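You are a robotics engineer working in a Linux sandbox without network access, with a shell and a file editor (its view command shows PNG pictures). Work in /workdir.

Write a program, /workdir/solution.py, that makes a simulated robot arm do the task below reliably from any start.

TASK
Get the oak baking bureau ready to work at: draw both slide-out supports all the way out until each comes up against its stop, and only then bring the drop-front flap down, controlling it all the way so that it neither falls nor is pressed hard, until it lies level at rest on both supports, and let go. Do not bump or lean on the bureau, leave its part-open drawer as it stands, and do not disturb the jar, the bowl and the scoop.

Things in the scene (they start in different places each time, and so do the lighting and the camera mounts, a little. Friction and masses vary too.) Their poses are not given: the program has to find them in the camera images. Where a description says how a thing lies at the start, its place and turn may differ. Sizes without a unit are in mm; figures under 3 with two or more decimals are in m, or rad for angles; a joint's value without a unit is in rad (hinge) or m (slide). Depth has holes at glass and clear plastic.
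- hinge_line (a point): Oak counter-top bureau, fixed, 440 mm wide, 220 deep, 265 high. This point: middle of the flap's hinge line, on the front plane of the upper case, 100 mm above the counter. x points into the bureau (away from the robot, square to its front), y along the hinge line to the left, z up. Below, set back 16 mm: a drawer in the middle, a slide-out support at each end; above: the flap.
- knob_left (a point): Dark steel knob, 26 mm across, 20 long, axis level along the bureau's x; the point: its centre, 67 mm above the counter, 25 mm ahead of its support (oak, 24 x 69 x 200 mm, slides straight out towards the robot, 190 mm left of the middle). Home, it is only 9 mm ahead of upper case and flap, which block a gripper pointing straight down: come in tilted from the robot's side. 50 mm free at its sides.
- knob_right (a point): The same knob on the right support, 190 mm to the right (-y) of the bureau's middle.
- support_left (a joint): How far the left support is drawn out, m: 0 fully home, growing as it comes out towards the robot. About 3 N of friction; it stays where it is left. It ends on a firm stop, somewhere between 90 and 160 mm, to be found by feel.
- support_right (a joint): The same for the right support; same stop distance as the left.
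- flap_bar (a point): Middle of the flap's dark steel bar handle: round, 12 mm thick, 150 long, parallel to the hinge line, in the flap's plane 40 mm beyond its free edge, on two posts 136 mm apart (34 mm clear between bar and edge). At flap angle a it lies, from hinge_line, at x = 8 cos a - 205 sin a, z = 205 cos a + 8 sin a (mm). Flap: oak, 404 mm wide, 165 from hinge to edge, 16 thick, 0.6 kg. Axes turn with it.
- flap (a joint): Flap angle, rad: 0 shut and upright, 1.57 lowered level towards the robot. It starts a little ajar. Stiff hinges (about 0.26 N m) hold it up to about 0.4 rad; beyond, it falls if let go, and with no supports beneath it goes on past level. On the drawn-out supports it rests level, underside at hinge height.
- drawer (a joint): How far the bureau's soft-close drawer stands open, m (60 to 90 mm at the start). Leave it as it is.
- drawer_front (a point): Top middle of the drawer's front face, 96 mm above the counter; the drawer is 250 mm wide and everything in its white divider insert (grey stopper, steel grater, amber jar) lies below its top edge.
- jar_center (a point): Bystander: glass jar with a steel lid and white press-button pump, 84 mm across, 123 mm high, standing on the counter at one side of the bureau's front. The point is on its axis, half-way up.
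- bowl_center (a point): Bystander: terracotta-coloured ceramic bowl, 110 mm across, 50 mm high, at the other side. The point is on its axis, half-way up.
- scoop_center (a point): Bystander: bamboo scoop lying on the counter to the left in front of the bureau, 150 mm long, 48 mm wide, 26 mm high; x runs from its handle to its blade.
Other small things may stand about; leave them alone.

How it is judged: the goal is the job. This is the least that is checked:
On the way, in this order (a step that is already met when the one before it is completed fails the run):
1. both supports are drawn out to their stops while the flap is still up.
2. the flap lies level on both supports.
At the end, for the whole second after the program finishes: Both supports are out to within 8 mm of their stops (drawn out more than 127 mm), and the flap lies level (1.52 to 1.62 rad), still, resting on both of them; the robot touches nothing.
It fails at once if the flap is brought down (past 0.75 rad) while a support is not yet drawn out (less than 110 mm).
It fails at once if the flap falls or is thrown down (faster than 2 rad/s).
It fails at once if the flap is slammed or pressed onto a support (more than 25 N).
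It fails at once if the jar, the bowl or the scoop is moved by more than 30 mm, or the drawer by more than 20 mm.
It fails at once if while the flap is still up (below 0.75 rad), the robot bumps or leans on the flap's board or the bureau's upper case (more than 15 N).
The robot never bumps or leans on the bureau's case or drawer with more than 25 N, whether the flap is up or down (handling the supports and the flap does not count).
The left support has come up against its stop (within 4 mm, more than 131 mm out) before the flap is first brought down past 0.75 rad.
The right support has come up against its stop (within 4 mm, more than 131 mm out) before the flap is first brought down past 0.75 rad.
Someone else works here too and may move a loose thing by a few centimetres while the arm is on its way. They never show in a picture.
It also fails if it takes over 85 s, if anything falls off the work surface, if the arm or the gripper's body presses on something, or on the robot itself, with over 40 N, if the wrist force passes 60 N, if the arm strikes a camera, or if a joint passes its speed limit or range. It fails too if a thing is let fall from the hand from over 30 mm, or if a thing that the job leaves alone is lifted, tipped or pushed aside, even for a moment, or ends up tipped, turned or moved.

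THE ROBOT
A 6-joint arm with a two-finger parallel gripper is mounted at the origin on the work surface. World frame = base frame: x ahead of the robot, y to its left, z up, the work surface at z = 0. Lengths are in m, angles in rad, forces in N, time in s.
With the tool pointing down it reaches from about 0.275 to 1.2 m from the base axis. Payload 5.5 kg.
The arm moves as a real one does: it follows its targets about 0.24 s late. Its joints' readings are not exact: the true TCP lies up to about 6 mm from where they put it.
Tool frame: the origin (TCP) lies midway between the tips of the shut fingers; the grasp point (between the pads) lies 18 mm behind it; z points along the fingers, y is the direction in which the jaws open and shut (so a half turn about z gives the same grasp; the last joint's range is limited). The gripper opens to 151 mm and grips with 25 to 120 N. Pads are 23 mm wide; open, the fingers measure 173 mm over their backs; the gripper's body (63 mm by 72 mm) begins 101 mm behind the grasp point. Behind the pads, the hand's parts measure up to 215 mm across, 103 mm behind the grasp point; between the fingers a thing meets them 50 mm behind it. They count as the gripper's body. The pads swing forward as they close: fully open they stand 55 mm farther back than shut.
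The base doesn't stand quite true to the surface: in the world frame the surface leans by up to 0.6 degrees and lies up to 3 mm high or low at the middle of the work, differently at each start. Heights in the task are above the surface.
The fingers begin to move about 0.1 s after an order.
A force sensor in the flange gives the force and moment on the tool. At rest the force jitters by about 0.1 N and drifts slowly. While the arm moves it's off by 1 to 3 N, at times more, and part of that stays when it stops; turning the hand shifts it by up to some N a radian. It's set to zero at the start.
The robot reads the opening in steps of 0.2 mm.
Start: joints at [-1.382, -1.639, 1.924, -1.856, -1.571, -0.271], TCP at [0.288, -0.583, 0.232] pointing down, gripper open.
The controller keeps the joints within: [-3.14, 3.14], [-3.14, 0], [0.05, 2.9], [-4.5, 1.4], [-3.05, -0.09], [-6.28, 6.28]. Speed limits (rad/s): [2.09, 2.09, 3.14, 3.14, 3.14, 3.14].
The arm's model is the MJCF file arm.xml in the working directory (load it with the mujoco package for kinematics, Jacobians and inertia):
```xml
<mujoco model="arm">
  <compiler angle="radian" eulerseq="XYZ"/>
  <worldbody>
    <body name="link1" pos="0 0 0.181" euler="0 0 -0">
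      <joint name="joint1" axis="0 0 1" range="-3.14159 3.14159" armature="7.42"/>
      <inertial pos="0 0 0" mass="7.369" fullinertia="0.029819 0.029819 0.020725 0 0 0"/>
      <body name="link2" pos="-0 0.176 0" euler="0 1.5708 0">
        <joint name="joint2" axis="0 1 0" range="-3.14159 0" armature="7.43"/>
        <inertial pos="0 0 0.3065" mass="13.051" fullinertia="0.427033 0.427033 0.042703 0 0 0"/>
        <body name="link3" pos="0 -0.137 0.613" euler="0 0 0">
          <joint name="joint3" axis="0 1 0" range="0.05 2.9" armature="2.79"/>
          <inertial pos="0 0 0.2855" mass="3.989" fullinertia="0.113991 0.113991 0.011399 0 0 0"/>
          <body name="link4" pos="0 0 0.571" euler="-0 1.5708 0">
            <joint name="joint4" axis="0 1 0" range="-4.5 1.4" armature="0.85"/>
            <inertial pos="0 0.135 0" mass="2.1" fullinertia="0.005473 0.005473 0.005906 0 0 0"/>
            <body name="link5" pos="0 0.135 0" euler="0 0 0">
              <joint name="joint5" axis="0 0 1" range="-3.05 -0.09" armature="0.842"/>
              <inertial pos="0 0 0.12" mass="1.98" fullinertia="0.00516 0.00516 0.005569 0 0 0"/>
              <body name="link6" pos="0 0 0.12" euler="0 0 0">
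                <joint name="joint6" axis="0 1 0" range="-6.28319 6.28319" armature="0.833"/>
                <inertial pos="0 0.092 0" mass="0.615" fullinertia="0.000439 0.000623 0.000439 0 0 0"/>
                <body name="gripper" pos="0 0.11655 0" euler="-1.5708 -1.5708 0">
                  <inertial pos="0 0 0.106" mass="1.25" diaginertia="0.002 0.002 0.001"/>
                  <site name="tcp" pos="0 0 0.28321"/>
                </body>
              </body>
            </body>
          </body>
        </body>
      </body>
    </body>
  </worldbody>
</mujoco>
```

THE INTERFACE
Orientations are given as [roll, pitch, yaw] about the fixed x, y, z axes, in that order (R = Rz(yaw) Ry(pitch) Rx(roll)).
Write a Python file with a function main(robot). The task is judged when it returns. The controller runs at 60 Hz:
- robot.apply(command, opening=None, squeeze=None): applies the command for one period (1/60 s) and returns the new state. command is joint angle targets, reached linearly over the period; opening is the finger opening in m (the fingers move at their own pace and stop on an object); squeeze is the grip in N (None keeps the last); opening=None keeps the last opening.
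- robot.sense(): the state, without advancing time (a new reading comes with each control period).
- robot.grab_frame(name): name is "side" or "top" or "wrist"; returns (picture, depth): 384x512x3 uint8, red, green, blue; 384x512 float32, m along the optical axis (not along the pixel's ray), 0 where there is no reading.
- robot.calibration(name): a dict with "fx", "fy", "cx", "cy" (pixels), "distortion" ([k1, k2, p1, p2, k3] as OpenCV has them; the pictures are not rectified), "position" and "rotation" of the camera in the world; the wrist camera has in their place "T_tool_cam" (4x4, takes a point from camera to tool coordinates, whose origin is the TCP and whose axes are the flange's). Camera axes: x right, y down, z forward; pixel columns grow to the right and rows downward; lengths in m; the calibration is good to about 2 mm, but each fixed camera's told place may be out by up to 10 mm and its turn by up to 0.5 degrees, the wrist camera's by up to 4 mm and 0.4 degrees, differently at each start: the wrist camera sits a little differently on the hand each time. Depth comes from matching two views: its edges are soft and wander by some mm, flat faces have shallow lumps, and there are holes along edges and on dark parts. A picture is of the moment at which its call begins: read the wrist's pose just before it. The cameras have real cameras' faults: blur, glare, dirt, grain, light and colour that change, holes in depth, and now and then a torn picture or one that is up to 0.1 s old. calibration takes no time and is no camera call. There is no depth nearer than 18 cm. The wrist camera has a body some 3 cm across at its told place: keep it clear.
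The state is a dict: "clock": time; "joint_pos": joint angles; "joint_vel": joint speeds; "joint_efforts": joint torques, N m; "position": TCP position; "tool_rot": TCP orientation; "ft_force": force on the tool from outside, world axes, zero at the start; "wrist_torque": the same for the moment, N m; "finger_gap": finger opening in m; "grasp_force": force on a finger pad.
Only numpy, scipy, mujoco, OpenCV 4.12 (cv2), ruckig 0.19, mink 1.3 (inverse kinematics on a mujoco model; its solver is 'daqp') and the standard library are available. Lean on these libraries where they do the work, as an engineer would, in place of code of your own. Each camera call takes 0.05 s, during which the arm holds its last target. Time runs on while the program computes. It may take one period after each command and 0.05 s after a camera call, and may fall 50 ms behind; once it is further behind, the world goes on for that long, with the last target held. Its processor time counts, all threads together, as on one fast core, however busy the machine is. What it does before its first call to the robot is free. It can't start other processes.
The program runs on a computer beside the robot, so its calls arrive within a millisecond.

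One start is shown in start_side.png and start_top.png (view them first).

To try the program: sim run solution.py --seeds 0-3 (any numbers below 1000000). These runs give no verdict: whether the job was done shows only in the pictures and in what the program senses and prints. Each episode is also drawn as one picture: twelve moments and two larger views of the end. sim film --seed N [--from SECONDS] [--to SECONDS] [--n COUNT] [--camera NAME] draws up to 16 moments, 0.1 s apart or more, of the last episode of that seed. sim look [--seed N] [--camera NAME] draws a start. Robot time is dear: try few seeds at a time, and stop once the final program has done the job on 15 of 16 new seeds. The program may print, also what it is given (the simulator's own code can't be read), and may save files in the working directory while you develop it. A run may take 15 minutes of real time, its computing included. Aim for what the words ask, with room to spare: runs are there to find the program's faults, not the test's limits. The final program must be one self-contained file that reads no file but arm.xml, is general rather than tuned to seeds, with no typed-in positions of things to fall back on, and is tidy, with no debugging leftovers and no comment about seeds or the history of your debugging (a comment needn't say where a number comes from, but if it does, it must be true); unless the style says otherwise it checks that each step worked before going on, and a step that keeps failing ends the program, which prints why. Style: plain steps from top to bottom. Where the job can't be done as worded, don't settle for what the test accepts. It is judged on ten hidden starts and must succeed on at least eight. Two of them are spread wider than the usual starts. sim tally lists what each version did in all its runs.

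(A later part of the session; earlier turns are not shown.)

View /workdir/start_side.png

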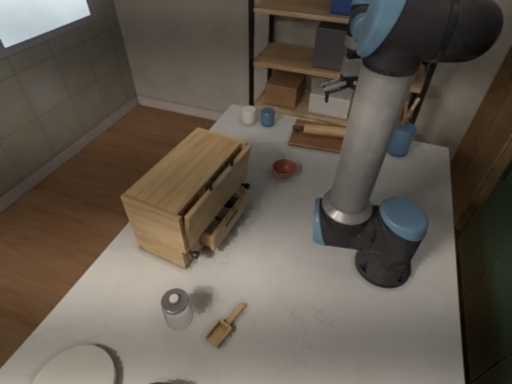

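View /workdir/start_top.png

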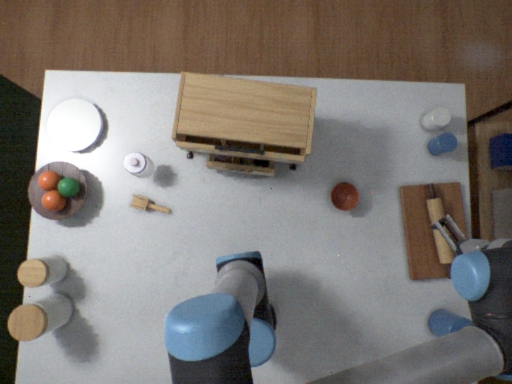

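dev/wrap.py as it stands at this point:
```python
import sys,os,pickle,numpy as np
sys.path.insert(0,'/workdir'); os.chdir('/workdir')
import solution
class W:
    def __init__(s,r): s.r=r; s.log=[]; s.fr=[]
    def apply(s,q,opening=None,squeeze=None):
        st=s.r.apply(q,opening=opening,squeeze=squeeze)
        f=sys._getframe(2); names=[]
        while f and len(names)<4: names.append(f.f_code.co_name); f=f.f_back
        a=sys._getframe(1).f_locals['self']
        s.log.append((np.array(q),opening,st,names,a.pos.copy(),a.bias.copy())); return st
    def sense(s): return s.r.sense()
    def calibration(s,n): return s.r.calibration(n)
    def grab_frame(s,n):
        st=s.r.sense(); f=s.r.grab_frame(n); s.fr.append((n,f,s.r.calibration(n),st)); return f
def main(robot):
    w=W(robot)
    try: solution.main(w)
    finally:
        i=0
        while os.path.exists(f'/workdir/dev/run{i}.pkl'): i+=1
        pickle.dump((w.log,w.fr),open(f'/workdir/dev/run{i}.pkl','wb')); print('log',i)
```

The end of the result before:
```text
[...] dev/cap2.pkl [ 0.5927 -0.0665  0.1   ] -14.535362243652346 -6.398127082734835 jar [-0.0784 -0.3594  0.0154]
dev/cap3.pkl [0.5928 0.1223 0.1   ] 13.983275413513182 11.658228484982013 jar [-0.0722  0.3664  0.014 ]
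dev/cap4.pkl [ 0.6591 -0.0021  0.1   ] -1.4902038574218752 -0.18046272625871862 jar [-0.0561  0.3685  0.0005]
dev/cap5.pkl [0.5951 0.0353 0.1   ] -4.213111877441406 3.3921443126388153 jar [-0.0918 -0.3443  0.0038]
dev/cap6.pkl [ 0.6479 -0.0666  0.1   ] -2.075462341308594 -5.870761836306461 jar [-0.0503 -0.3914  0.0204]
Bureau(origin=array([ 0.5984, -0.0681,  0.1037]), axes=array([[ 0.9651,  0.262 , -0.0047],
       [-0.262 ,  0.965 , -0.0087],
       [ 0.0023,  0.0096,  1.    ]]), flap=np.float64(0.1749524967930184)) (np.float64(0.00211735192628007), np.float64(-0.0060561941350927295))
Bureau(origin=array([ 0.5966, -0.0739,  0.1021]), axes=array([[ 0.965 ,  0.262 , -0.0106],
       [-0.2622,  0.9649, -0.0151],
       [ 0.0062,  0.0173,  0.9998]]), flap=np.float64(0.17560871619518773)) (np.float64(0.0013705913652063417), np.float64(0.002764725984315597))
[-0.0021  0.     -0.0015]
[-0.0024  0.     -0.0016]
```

```bash
cd /workdir; sim run dev/wrap.py --seeds 2
```

```text
seed 2: ran (61.53 s, 0.58 s of it while the program computed)
  peaks (forces smoothed over 0.04 s; joint_speed as a share of its limit): {'wrist_N': 43.34, 'joint_speed': 0.7}
  printed:
    DBG Bureau(origin=array([ 0.59680301, -0.07400784,  0.10371087]), axes=array([[ 0.96507938,  0.2619081 , -0.00509329],
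           [-0.26194471,  0.96504241, -0.00883818],
           [ 0.00260045,  0.00986371,  0.99994797]]), flap=np.float64(0.1752558192960041)) 0.002106837647510556 -0.006008779508338946
    DBG 0.13770643859602916 0.13419920561621512 -0.0007536225093531523
    right support is at its stop, 134 mm out 22.9833
    DBG Bureau(origin=array([ 0.59731087, -0.0713531 ,  0.1021087 ]), axes=array([[ 0.964899  ,  0.26243831, -0.00980084],
           [-0.26256321,  0.96479834, -0.01499099],
           [ 0.00552162,  0.01703813,  0.99983959]]), flap=np.float64(0.17605200852787992)) 0.0013115116957948987 0.0026672731832995122
    DBG 0.1378312413752132 0.13391499197631224 -0.00011947362271402806
    left support is at its stop, 134 mm out 40.0167
    DBG bar [-0.00199879  0.         -0.00149285]
    DBG landed 1.555978181122442 0.009593615289110355 57.5667
    flap lies on the supports at 1.574 rad
    log 0
seed 2 drawn, picture: /workdir/pics/film_9_2.png
1 run
```

View /workdir/pics/film_9_2.png

```bash
cd /workdir; cat > dev/pf.py <<'E'
import pickle,cv2,numpy as np,sys
log,fr=pickle.load(open(f'dev/run{sys.argv[1]}.pkl','rb'))
t=np.array([l[2]['clock'] for l in log]); t0,t1=(map(float,sys.argv[2:4]) if len(sys.argv)>2 else (0,t[-1]))
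F=np.array([l[2]['ft_force']-l[5] for l in log]); gap=np.array([l[2]['finger_gap'] for l in log]); gf=np.array([l[2]['grasp_force'] for l in log])
E=np.array([l[2]['position']-l[4] for l in log])*1000
W=1800
def panel(Y,lo,hi,name,step):
    im=np.full((300,W,3),255,np.uint8)
    fy=lambda y:((hi-y)/(hi-lo)*299); fx=lambda x:(x-t0)/(t1-t0)*W
    for g in np.arange(lo,hi,step): cv2.line(im,(0,int(fy(g))),(W,int(fy(g))),(220,)*3); cv2.putText(im,f'{g:g}',(0,int(fy(g))),0,.4,(0,0,0))
    for g in np.arange(np.ceil(t0),t1,1 if t1-t0<30 else 5): cv2.line(im,(int(fx(g)),0),(int(fx(g)),300),(220,)*3); cv2.putText(im,f'{g:g}',(int(fx(g)),295),0,.4,(0,0,0))
    for y,c in zip(Y.T,[(0,0,255),(0,160,0),(255,0,0)]): cv2.polylines(im,[np.c_[fx(t),fy(y)].astype(np.int32)],False,c)
    cv2.putText(im,name,(60,15),0,.5,(0,0,0)); return im
cv2.imwrite('dev/v.png',np.vstack([panel(F,-20,45,'force',5),panel(np.c_[gap*1000,gf],0,60,'gap, grasp',10),panel(E,-3,3,'pos-target',1)]))
E
python dev/pf.py 0
```

View /workdir/dev/v.png

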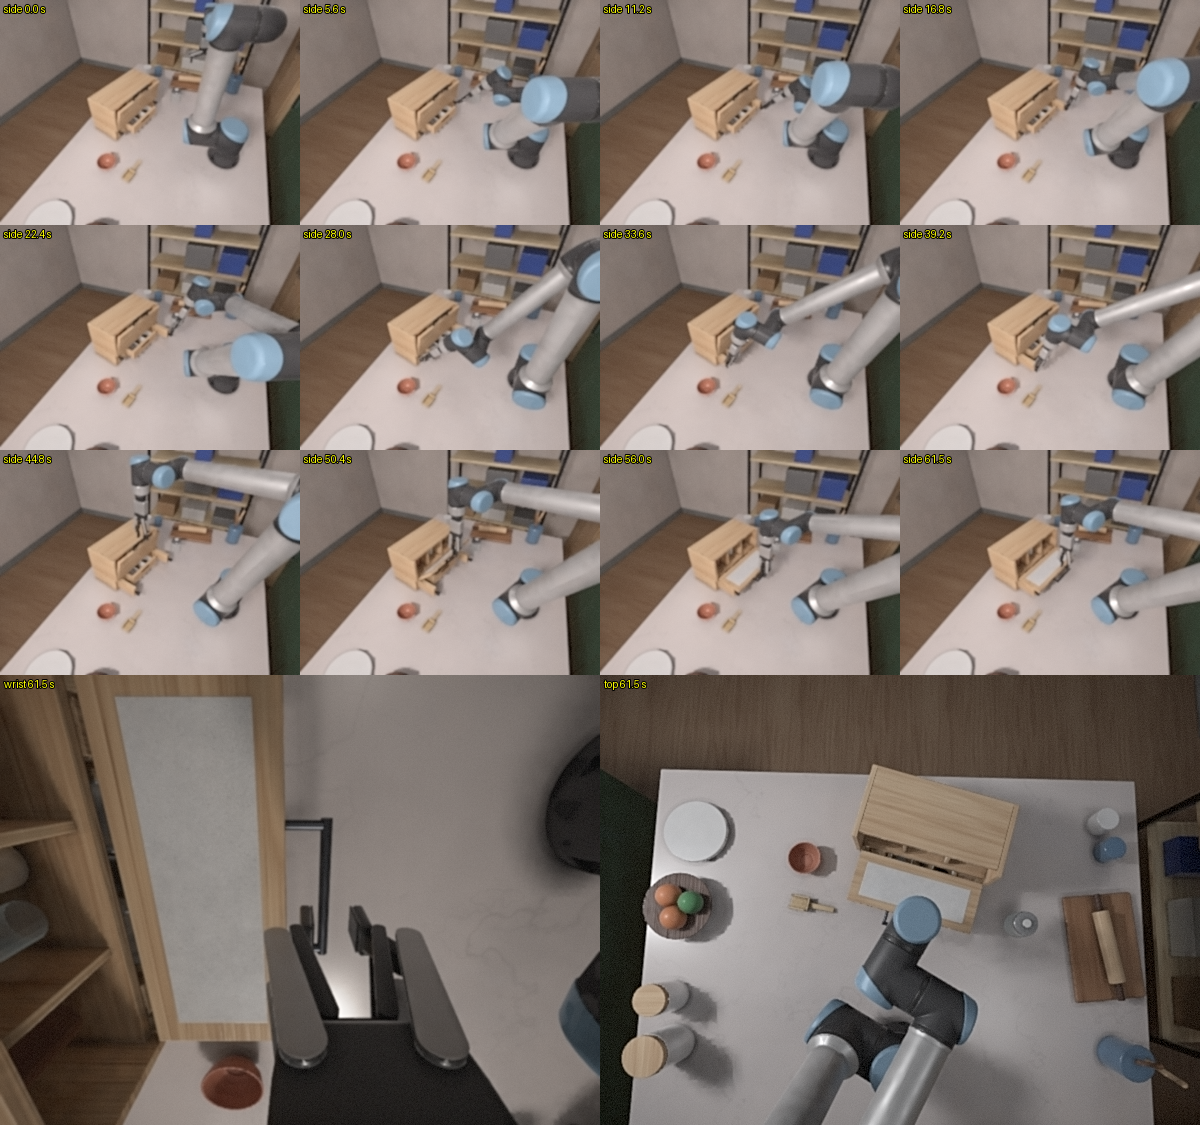

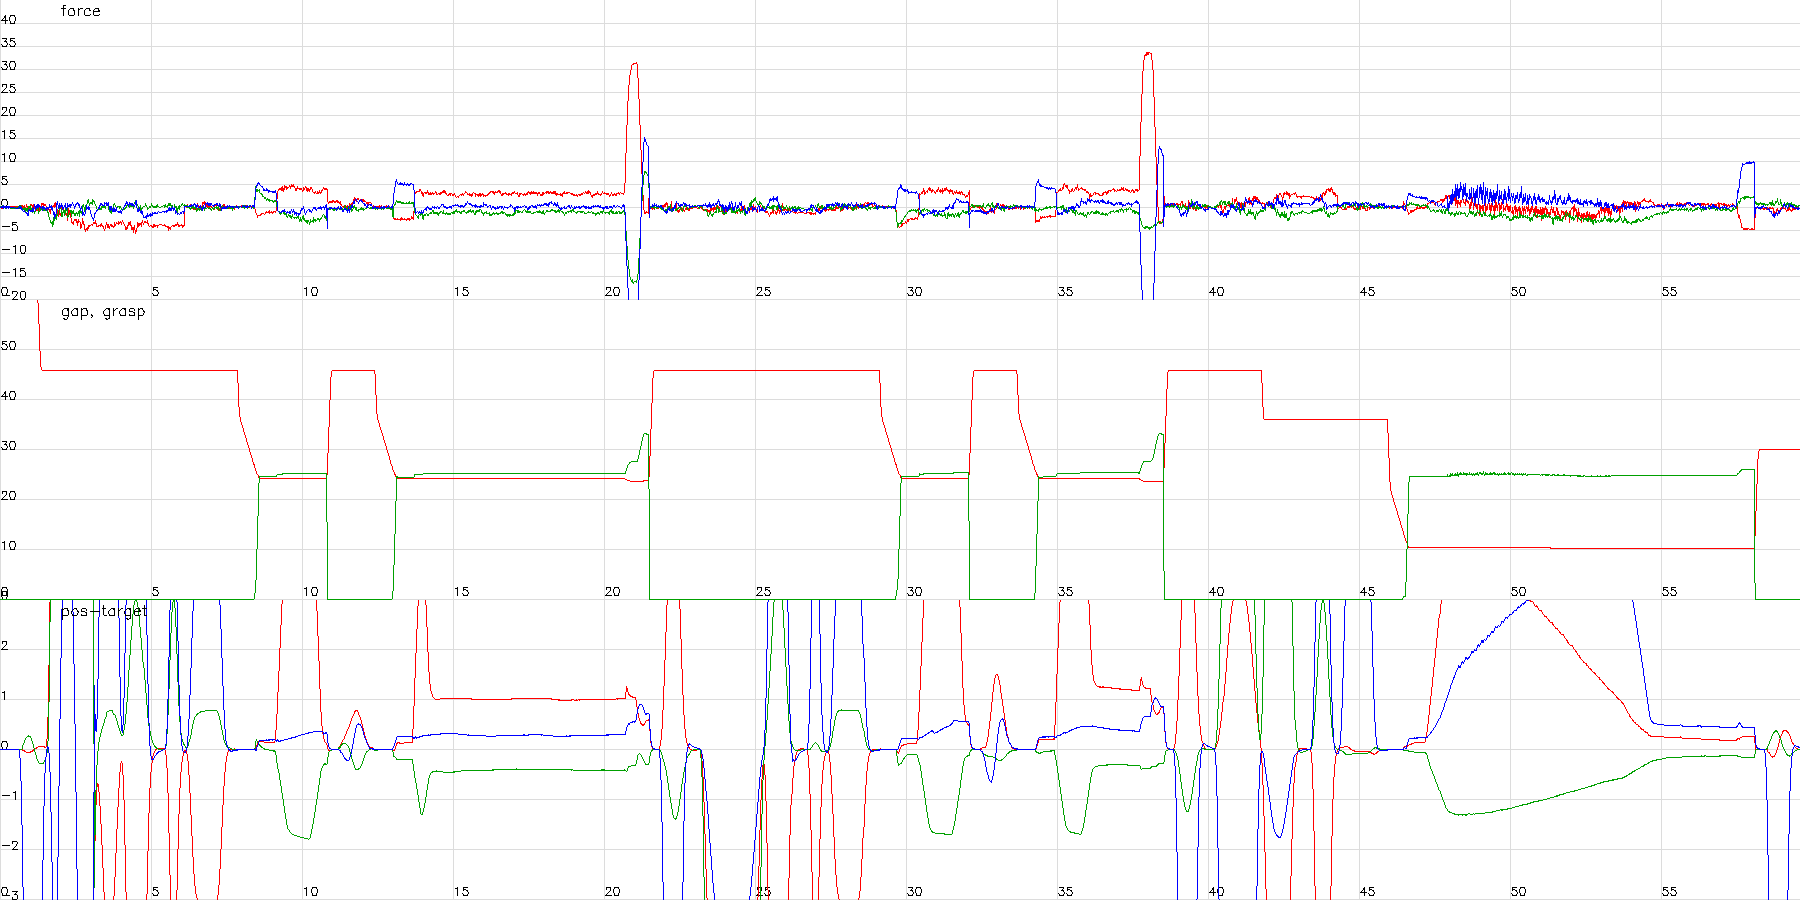

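```bash
cd /workdir; cat > dev/pr.py <<'E'
import pickle,numpy as np,sys
np.set_printoptions(precision=2,suppress=True,linewidth=170)
log,fr=pickle.load(open(f'dev/run{sys.argv[1]}.pkl','rb'))
t0,t1=map(float,sys.argv[2:4]); st=int(sys.argv[4]) if len(sys.argv)>4 else 1
L=[l for l in log if t0<=l[2]['clock']<=t1]; p0=L[0][2]['position']
for l in L[::st]: s=l[2]; print(f"{s['clock']:.3f}",s['ft_force']-l[5],(s['position']-p0)*1e3,(l[4]-p0)*1e3,round(s['finger_gap']*1e3,1),round(s['grasp_force'],1),l[3][:2])
E
python dev/pr.py 0 20.6 21.6; echo; python dev/pr.py 0 57.3 57.9; echo; python dev/pr.py 0 8.3 9.4 3
```

```text
20.600 [ 3.01 -1.09  0.17] [0. 0. 0.] [-1.01  0.41 -0.3 ] 24.2 25.2 ['servo', 'pull']
20.617 [ 3.04 -1.03  0.03] [-0.13  0.03  0.  ] [-1.14  0.45 -0.3 ] 24.2 25.2 ['servo', 'pull']
20.633 [ 2.75 -0.84  0.53] [-0.26  0.07  0.  ] [-1.27  0.48 -0.3 ] 24.2 25.2 ['servo', 'pull']
20.650 [ 2.89 -1.01  0.19] [-0.39  0.1  -0.  ] [-1.4   0.52 -0.3 ] 24.2 25.2 ['servo', 'pull']
20.667 [ 3.14 -1.18  0.27] [-0.51  0.14 -0.  ] [-1.53  0.55 -0.3 ] 24.2 25.2 ['servo', 'pull']
20.683 [ 3.18 -0.96  0.17] [-0.64  0.17 -0.  ] [-1.66  0.59 -0.3 ] 24.2 25.2 ['servo', 'pull']
20.700 [ 7.18 -2.46 -2.21] [-0.75  0.2   0.01] [-1.79  0.62 -0.3 ] 24.0 25.2 ['servo', 'pull']
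20.717 [10.62 -4.18 -5.65] [-0.81  0.23  0.05] [-1.92  0.65 -0.3 ] 24.0 25.6 ['servo', 'pull']
20.733 [12.98 -6.21 -8.98] [-0.85  0.25  0.08] [-2.04  0.69 -0.3 ] 24.0 25.9 ['servo', 'pull']
20.750 [ 16.15  -7.5  -11.4 ] [-0.9   0.28  0.12] [-2.17  0.72 -0.31] 24.0 26.2 ['wait', 'draw_support']
20.767 [ 19.52  -9.2  -13.97] [-0.95  0.31  0.15] [-2.17  0.72 -0.31] 23.8 26.4 ['wait', 'draw_support']
20.783 [ 21.95 -10.68 -16.81] [-1.    0.33  0.17] [-2.17  0.72 -0.31] 23.8 26.7 ['wait', 'draw_support']
20.800 [ 24.27 -12.21 -18.48] [-1.04  0.35  0.2 ] [-2.17  0.72 -0.31] 23.8 26.9 ['wait', 'draw_support']
20.817 [ 25.77 -12.87 -20.32] [-1.06  0.37  0.21] [-2.17  0.72 -0.31] 23.8 27.1 ['wait', 'draw_support']
20.833 [ 27.11 -13.94 -21.82] [-1.08  0.38  0.2 ] [-2.17  0.72 -0.31] 23.8 27.2 ['wait', 'draw_support']
20.850 [ 28.16 -14.59 -22.66] [-1.08  0.37  0.21] [-2.17  0.72 -0.31] 23.8 27.3 ['wait', 'draw_support']
20.867 [ 29.12 -15.55 -23.58] [-1.1   0.38  0.22] [-2.17  0.72 -0.31] 23.6 27.4 ['wait', 'draw_support']
20.883 [ 29.57 -15.47 -24.27] [-1.1   0.39  0.23] [-2.17  0.72 -0.31] 23.6 27.5 ['wait', 'draw_support']
20.900 [ 29.94 -16.19 -24.38] [-1.11  0.39  0.24] [-2.17  0.72 -0.31] 23.6 27.5 ['wait', 'draw_support']
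20.917 [ 30.54 -15.98 -25.05] [-1.12  0.4   0.24] [-2.17  0.72 -0.31] 23.6 27.5 ['wait', 'draw_support']
20.933 [ 30.95 -15.87 -25.2 ] [-1.12  0.4   0.24] [-2.17  0.72 -0.31] 23.6 27.6 ['wait', 'draw_support']
20.950 [ 30.99 -16.3  -25.33] [-1.12  0.4   0.24] [-2.17  0.72 -0.31] 23.6 27.6 ['wait', 'draw_support']
20.967 [ 31.08 -16.57 -25.27] [-1.12  0.4   0.25] [-2.17  0.72 -0.31] 23.6 27.6 ['wait', 'draw_support']
20.983 [ 31.15 -16.53 -25.64] [-1.12  0.4   0.25] [-2.17  0.72 -0.31] 23.6 27.6 ['wait', 'draw_support']
21.000 [ 31.15 -16.23 -25.44] [-1.13  0.41  0.24] [-2.17  0.72 -0.31] 23.6 27.6 ['wait', 'draw_support']
21.017 [ 31.26 -16.25 -25.48] [-1.13  0.4   0.25] [-2.17  0.72 -0.31] 23.6 27.6 ['wait', 'draw_support']
21.033 [ 31.25 -16.27 -25.83] [-1.13  0.4   0.25] [-2.17  0.72 -0.31] 23.6 27.6 ['wait', 'draw_support']
21.050 [ 31.22 -16.13 -25.42] [-1.13  0.4   0.24] [-2.17  0.72 -0.31] 23.6 27.6 ['servo', 'draw_support']
21.067 [ 31.15 -16.38 -25.44] [-1.13  0.4   0.25] [-2.1   0.68 -0.37] 23.6 27.6 ['servo', 'draw_support']
21.083 [ 31.34 -16.08 -25.62] [-1.13  0.41  0.24] [-2.02  0.64 -0.44] 23.6 27.6 ['servo', 'draw_support']
21.100 [ 30.98 -15.83 -25.14] [-1.12  0.41  0.24] [-1.94  0.6  -0.5 ] 23.6 27.6 ['servo', 'draw_support']
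21.117 [ 29.18 -15.28 -23.27] [-1.09  0.42  0.22] [-1.86  0.56 -0.56] 23.6 27.9 ['servo', 'draw_support']
21.133 [ 27.03 -13.77 -20.78] [-1.06  0.42  0.2 ] [-1.78  0.52 -0.63] 23.6 28.2 ['servo', 'draw_support']
21.150 [ 24.77 -12.09 -17.86] [-1.04  0.39  0.16] [-1.71  0.48 -0.69] 23.6 28.6 ['servo', 'draw_support']
21.167 [ 22.3  -10.1  -14.12] [-1.01  0.35  0.13] [-1.64  0.44 -0.75] 23.6 29.0 ['servo', 'draw_support']
21.183 [ 19.36  -7.77 -10.77] [-0.98  0.32  0.1 ] [-1.57  0.41 -0.8 ] 23.6 29.5 ['servo', 'draw_support']
21.200 [16.52 -5.9  -7.47] [-0.95  0.28  0.06] [-1.5   0.38 -0.84] 23.6 30.0 ['servo', 'draw_support']
21.217 [13.97 -3.21 -3.82] [-0.92  0.24  0.03] [-1.45  0.35 -0.88] 23.6 30.5 ['servo', 'draw_support']
21.233 [11.07 -1.35 -0.46] [-0.88  0.21 -0.  ] [-1.4   0.33 -0.91] 23.6 31.0 ['servo', 'draw_support']
21.250 [8.58 0.32 2.75] [-0.85  0.18 -0.03] [-1.35  0.31 -0.94] 23.6 31.5 ['servo', 'draw_support']
21.267 [6.05 2.01 5.95] [-0.82  0.15 -0.07] [-1.31  0.3  -0.95] 23.6 31.9 ['servo', 'draw_support']
21.283 [3.65 3.88 8.55] [-0.79  0.12 -0.09] [-1.28  0.3  -0.95] 23.6 32.3 ['servo', 'draw_support']
21.300 [ 1.63  5.58 10.88] [-0.77  0.1  -0.11] [-1.26  0.29 -0.95] 23.6 32.6 ['servo', 'draw_support']
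21.317 [ 0.19  6.45 13.16] [-0.75  0.08 -0.13] [-1.24  0.3  -0.94] 23.8 32.9 ['servo', 'draw_support']
21.333 [-1.36  7.54 14.85] [-0.73  0.06 -0.14] [-1.23  0.3  -0.92] 23.8 33.2 ['servo', 'draw_support']
21.350 [-1.23  7.82 15.07] [-0.71  0.05 -0.15] [-1.22  0.31 -0.9 ] 23.8 33.2 ['servo', 'draw_support']
21.367 [-1.45  7.7  14.52] [-0.68  0.04 -0.14] [-1.22  0.33 -0.87] 23.8 33.2 ['servo', 'draw_support']
21.383 [-1.11  7.7  14.3 ] [-0.65  0.04 -0.14] [-1.21  0.34 -0.84] 23.8 33.1 ['wait', 'release']
21.400 [-1.22  7.37 14.09] [-0.64  0.04 -0.13] [-1.21  0.34 -0.84] 23.8 33.1 ['wait', 'release']
21.417 [-0.97  7.45 13.79] [-0.62  0.04 -0.12] [-1.21  0.34 -0.84] 23.8 33.1 ['wait', 'release']
21.433 [-1.16  7.06 13.28] [-0.63  0.05 -0.12] [-1.21  0.34 -0.84] 23.8 33.0 ['wait', 'release']
21.450 [-1.31  6.49 13.14] [-0.62  0.05 -0.12] [-1.21  0.34 -0.84] 23.8 33.0 ['wait', 'release']
21.467 [-1.2   6.67 12.8 ] [-0.62  0.06 -0.11] [-1.21  0.34 -0.84] 23.8 33.0 ['wait', 'release']
21.483 [ 4.88  1.57 -2.26] [-0.63  0.08 -0.14] [-1.21  0.34 -0.84] 25.3 11.1 ['wait', 'release']
21.500 [-0.88  0.02 -0.67] [-0.76  0.18 -0.33] [-1.21  0.34 -0.84] 27.5 0.0 ['wait', 'release']
21.517 [-0.06 -0.07 -0.14] [-0.94  0.24 -0.51] [-1.21  0.34 -0.84] 30.0 0.0 ['wait', 'release']
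21.533 [-0.28  0.21 -0.03] [-1.05  0.27 -0.63] [-1.21  0.34 -0.84] 32.8 0.0 ['wait', 'release']
21.550 [-0.18  0.06  0.01] [-1.12  0.3  -0.71] [-1.21  0.34 -0.84] 35.3 0.0 ['wait', 'release']
21.567 [-0.23 -0.05  0.  ] [-1.16  0.32 -0.76] [-1.21  0.34 -0.84] 38.1 0.0 ['wait', 'release']
21.583 [-0.52 -0.07  0.05] [-1.18  0.33 -0.79] [-1.21  0.34 -0.84] 40.6 0.0 ['wait', 'release']
21.600 [-0.49 -0.07  0.44] [-1.19  0.34 -0.81] [-1.21  0.34 -0.84] 43.4 0.0 ['wait', 'release']

57.300 [ 0.32 -0.93  0.16] [0. 0. 0.] [-0.18  0.12 -0.44] 10.1 24.7 ['servo', 'lower_flap']
57.317 [ 0.38 -0.85  0.31] [-0.    0.   -0.05] [-0.19  0.12 -0.5 ] 10.1 24.7 ['servo', 'lower_flap']
57.333 [ 0.63 -0.69  0.16] [-0.  -0.  -0.1] [-0.19  0.12 -0.55] 10.1 24.7 ['servo', 'lower_flap']
57.350 [ 0.87 -0.62  0.29] [-0.   -0.   -0.15] [-0.19  0.12 -0.6 ] 10.1 24.7 ['servo', 'lower_flap']
57.367 [ 0.52 -0.11  0.23] [-0.  -0.  -0.2] [-0.19  0.12 -0.65] 10.1 24.7 ['servo', 'lower_flap']
57.383 [ 0.42 -0.65  0.22] [-0.   -0.   -0.25] [-0.19  0.12 -0.7 ] 10.1 24.7 ['servo', 'lower_flap']
57.400 [ 0.29 -0.59  0.19] [-0.01 -0.   -0.31] [-0.19  0.12 -0.75] 10.1 24.7 ['servo', 'lower_flap']
57.417 [ 0.21 -0.6   0.26] [-0.01 -0.   -0.36] [-0.19  0.12 -0.8 ] 10.1 24.7 ['servo', 'lower_flap']
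57.433 [ 0.07 -0.3  -0.12] [-0.01  0.   -0.41] [-0.19  0.12 -0.86] 10.1 24.7 ['servo', 'lower_flap']
57.450 [ 0.1  -0.05  0.19] [-0.01  0.   -0.46] [-0.2   0.12 -0.91] 10.1 24.7 ['servo', 'lower_flap']
57.467 [ 0.43 -0.22  0.25] [-0.01  0.   -0.51] [-0.2   0.12 -0.96] 10.1 24.7 ['servo', 'lower_flap']
57.483 [ 0.22 -0.23  0.91] [-0.01  0.   -0.56] [-0.2   0.12 -1.01] 10.1 24.9 ['servo', 'lower_flap']
57.500 [-0.42  0.1   2.47] [ 0.  -0.  -0.6] [-0.2   0.12 -1.06] 10.1 25.0 ['servo', 'lower_flap']
57.517 [-1.17  0.5   3.39] [ 0.01 -0.01 -0.63] [-0.2   0.12 -1.11] 10.1 25.1 ['servo', 'lower_flap']
57.533 [-1.53  0.91  3.89] [ 0.02 -0.01 -0.65] [-0.2   0.12 -1.16] 10.1 25.2 ['servo', 'lower_flap']
57.550 [-2.38  1.3   3.08] [ 0.02 -0.01 -0.68] [-0.21  0.12 -1.21] 10.1 25.2 ['servo', 'lower_flap']
57.567 [-1.93  0.81  5.14] [-0.01 -0.   -0.74] [-0.21  0.13 -1.27] 10.1 25.5 ['servo', 'lower_flap']
57.583 [-2.27  1.29  5.72] [ 0.01 -0.01 -0.77] [-0.22  0.13 -1.32] 10.1 25.6 ['wait', 'lower_flap']
57.600 [-3.01  1.26  6.52] [ 0.02 -0.02 -0.79] [-0.22  0.13 -1.32] 10.1 25.7 ['wait', 'lower_flap']
57.617 [-3.44  1.79  7.49] [ 0.02 -0.02 -0.82] [-0.22  0.13 -1.32] 10.1 25.8 ['wait', 'lower_flap']
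57.633 [-3.69  1.81  8.26] [ 0.03 -0.02 -0.84] [-0.22  0.13 -1.32] 10.1 25.9 ['wait', 'lower_flap']
57.650 [-4.36  1.89  8.58] [ 0.03 -0.03 -0.85] [-0.22  0.13 -1.32] 10.1 25.9 ['wait', 'lower_flap']
57.667 [-4.39  2.03  8.78] [ 0.04 -0.03 -0.86] [-0.22  0.13 -1.32] 10.1 26.0 ['wait', 'lower_flap']
57.683 [-4.38  2.09  9.49] [ 0.04 -0.03 -0.87] [-0.22  0.13 -1.32] 10.1 26.0 ['wait', 'lower_flap']
57.700 [-4.77  1.98  9.3 ] [ 0.04 -0.03 -0.87] [-0.22  0.13 -1.32] 10.1 26.0 ['wait', 'lower_flap']
57.717 [-4.94  2.09  9.27] [ 0.05 -0.03 -0.87] [-0.22  0.13 -1.32] 10.1 26.0 ['wait', 'lower_flap']
57.733 [-4.93  1.73  9.18] [ 0.05 -0.03 -0.87] [-0.22  0.13 -1.32] 10.1 26.0 ['wait', 'lower_flap']
57.750 [-4.76  2.18  9.25] [ 0.05 -0.03 -0.88] [-0.22  0.13 -1.32] 10.1 26.0 ['wait', 'lower_flap']
57.767 [-4.92  1.75  9.53] [ 0.05 -0.03 -0.87] [-0.22  0.13 -1.32] 10.1 26.0 ['wait', 'lower_flap']
57.783 [-4.66  2.17  9.53] [ 0.05 -0.03 -0.87] [-0.22  0.13 -1.32] 10.1 26.0 ['wait', 'lower_flap']
57.800 [-4.77  2.2   9.46] [ 0.05 -0.03 -0.88] [-0.22  0.13 -1.32] 10.1 26.0 ['wait', 'lower_flap']
57.817 [-4.88  2.1   9.61] [ 0.05 -0.03 -0.88] [-0.22  0.13 -1.32] 10.1 26.0 ['wait', 'lower_flap']
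57.833 [-4.77  2.01  9.46] [ 0.05 -0.03 -0.88] [-0.22  0.13 -1.32] 10.1 26.0 ['wait', 'lower_flap']
57.850 [-4.82  2.22  9.61] [ 0.05 -0.03 -0.88] [-0.22  0.13 -1.32] 10.1 26.0 ['wait', 'lower_flap']
57.867 [-4.77  2.05  9.5 ] [ 0.05 -0.03 -0.88] [-0.22  0.13 -1.32] 10.1 26.0 ['wait', 'lower_flap']
57.883 [-4.74  2.25  9.69] [ 0.05 -0.03 -0.88] [-0.22  0.13 -1.32] 10.1 26.0 ['wait', 'lower_flap']
57.900 [-4.85  2.05  9.81] [ 0.05 -0.03 -0.88] [-0.22  0.13 -1.32] 10.1 26.0 ['wait', 'lower_flap']

8.300 [0.01 0.12 0.22] [0. 0. 0.] [-0.  0. -0.] 29.1 0.0 ['servo', 'grip']
8.350 [0.13 0.07 0.33] [-0. -0. -0.] [-0.  0. -0.] 28.2 0.0 ['servo', 'grip']
8.400 [0.1  0.06 0.  ] [-0. -0. -0.] [-0.  0. -0.] 27.1 0.0 ['servo', 'grip']
8.450 [-0.6   3.15  1.97] [ 0.02  0.06 -0.01] [-0.  0. -0.] 26.2 1.5 ['servo', 'grip']
8.500 [-1.6   3.38  4.4 ] [0.09 0.2  0.02] [ 0.    0.02 -0.  ] 25.4 8.3 ['servo', 'grip']
8.550 [-1.88  3.6   5.  ] [0.15 0.19 0.11] [ 0.01  0.06 -0.  ] 24.7 18.3 ['servo', 'grip']
8.600 [-1.78  3.24  4.86] [0.2  0.19 0.18] [0.03 0.11 0.  ] 24.2 24.6 ['servo', 'grip']
8.650 [-1.4   2.93  4.44] [0.2  0.2  0.18] [0.04 0.15 0.  ] 24.2 24.5 ['servo', 'grip']
8.700 [-1.43  2.39  4.31] [0.2  0.21 0.18] [0.05 0.18 0.  ] 24.2 24.5 ['servo', 'grip']
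8.750 [-1.57  2.13  3.85] [0.21 0.23 0.19] [0.06 0.22 0.  ] 24.2 24.5 ['servo', 'grip']
8.800 [-1.41  1.85  3.62] [0.21 0.23 0.19] [0.06 0.23 0.  ] 24.2 24.5 ['servo', 'grip']
8.850 [-1.2   1.79  3.49] [0.21 0.24 0.19] [0.06 0.25 0.  ] 24.2 24.5 ['servo', 'grip']
8.900 [-1.04  1.63  3.19] [0.21 0.25 0.19] [0.07 0.26 0.  ] 24.2 24.5 ['servo', 'grip']
8.950 [-1.11  1.48  3.35] [0.21 0.25 0.2 ] [0.07 0.26 0.  ] 24.2 24.5 ['servo', 'grip']
9.000 [-1.01  1.39  3.28] [0.21 0.25 0.19] [0.07 0.27 0.  ] 24.2 24.5 ['servo', 'grip']
9.050 [-0.9   1.07  3.24] [0.21 0.25 0.19] [0.07 0.28 0.  ] 24.2 24.6 ['servo', 'grip']
9.100 [-1.03  1.23  3.21] [0.21 0.26 0.2 ] [0.08 0.29 0.  ] 24.2 24.6 ['servo', 'pull']
9.150 [-0.58  0.88  2.96] [0.2  0.25 0.2 ] [-0.26  0.39  0.03] 24.2 24.6 ['servo', 'pull']
9.200 [ 3.45 -0.72 -0.64] [0.08 0.22 0.24] [-0.96  0.58  0.05] 24.2 25.1 ['servo', 'pull']
9.250 [ 3.94 -1.   -1.28] [-0.34  0.36  0.21] [-2.02  0.87  0.05] 24.2 25.1 ['servo', 'pull']
9.300 [ 3.84 -1.43 -1.26] [-1.07  0.56  0.21] [-3.44  1.26  0.04] 24.2 25.1 ['servo', 'pull']
9.350 [ 4.4  -0.91 -0.68] [-2.14  0.85  0.21] [-5.23  1.74  0.03] 24.2 25.1 ['servo', 'pull']
9.400 [ 3.98 -1.14 -0.92] [-3.57  1.23  0.21] [-7.38  2.33  0.02] 24.2 25.1 ['servo', 'pull']
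```

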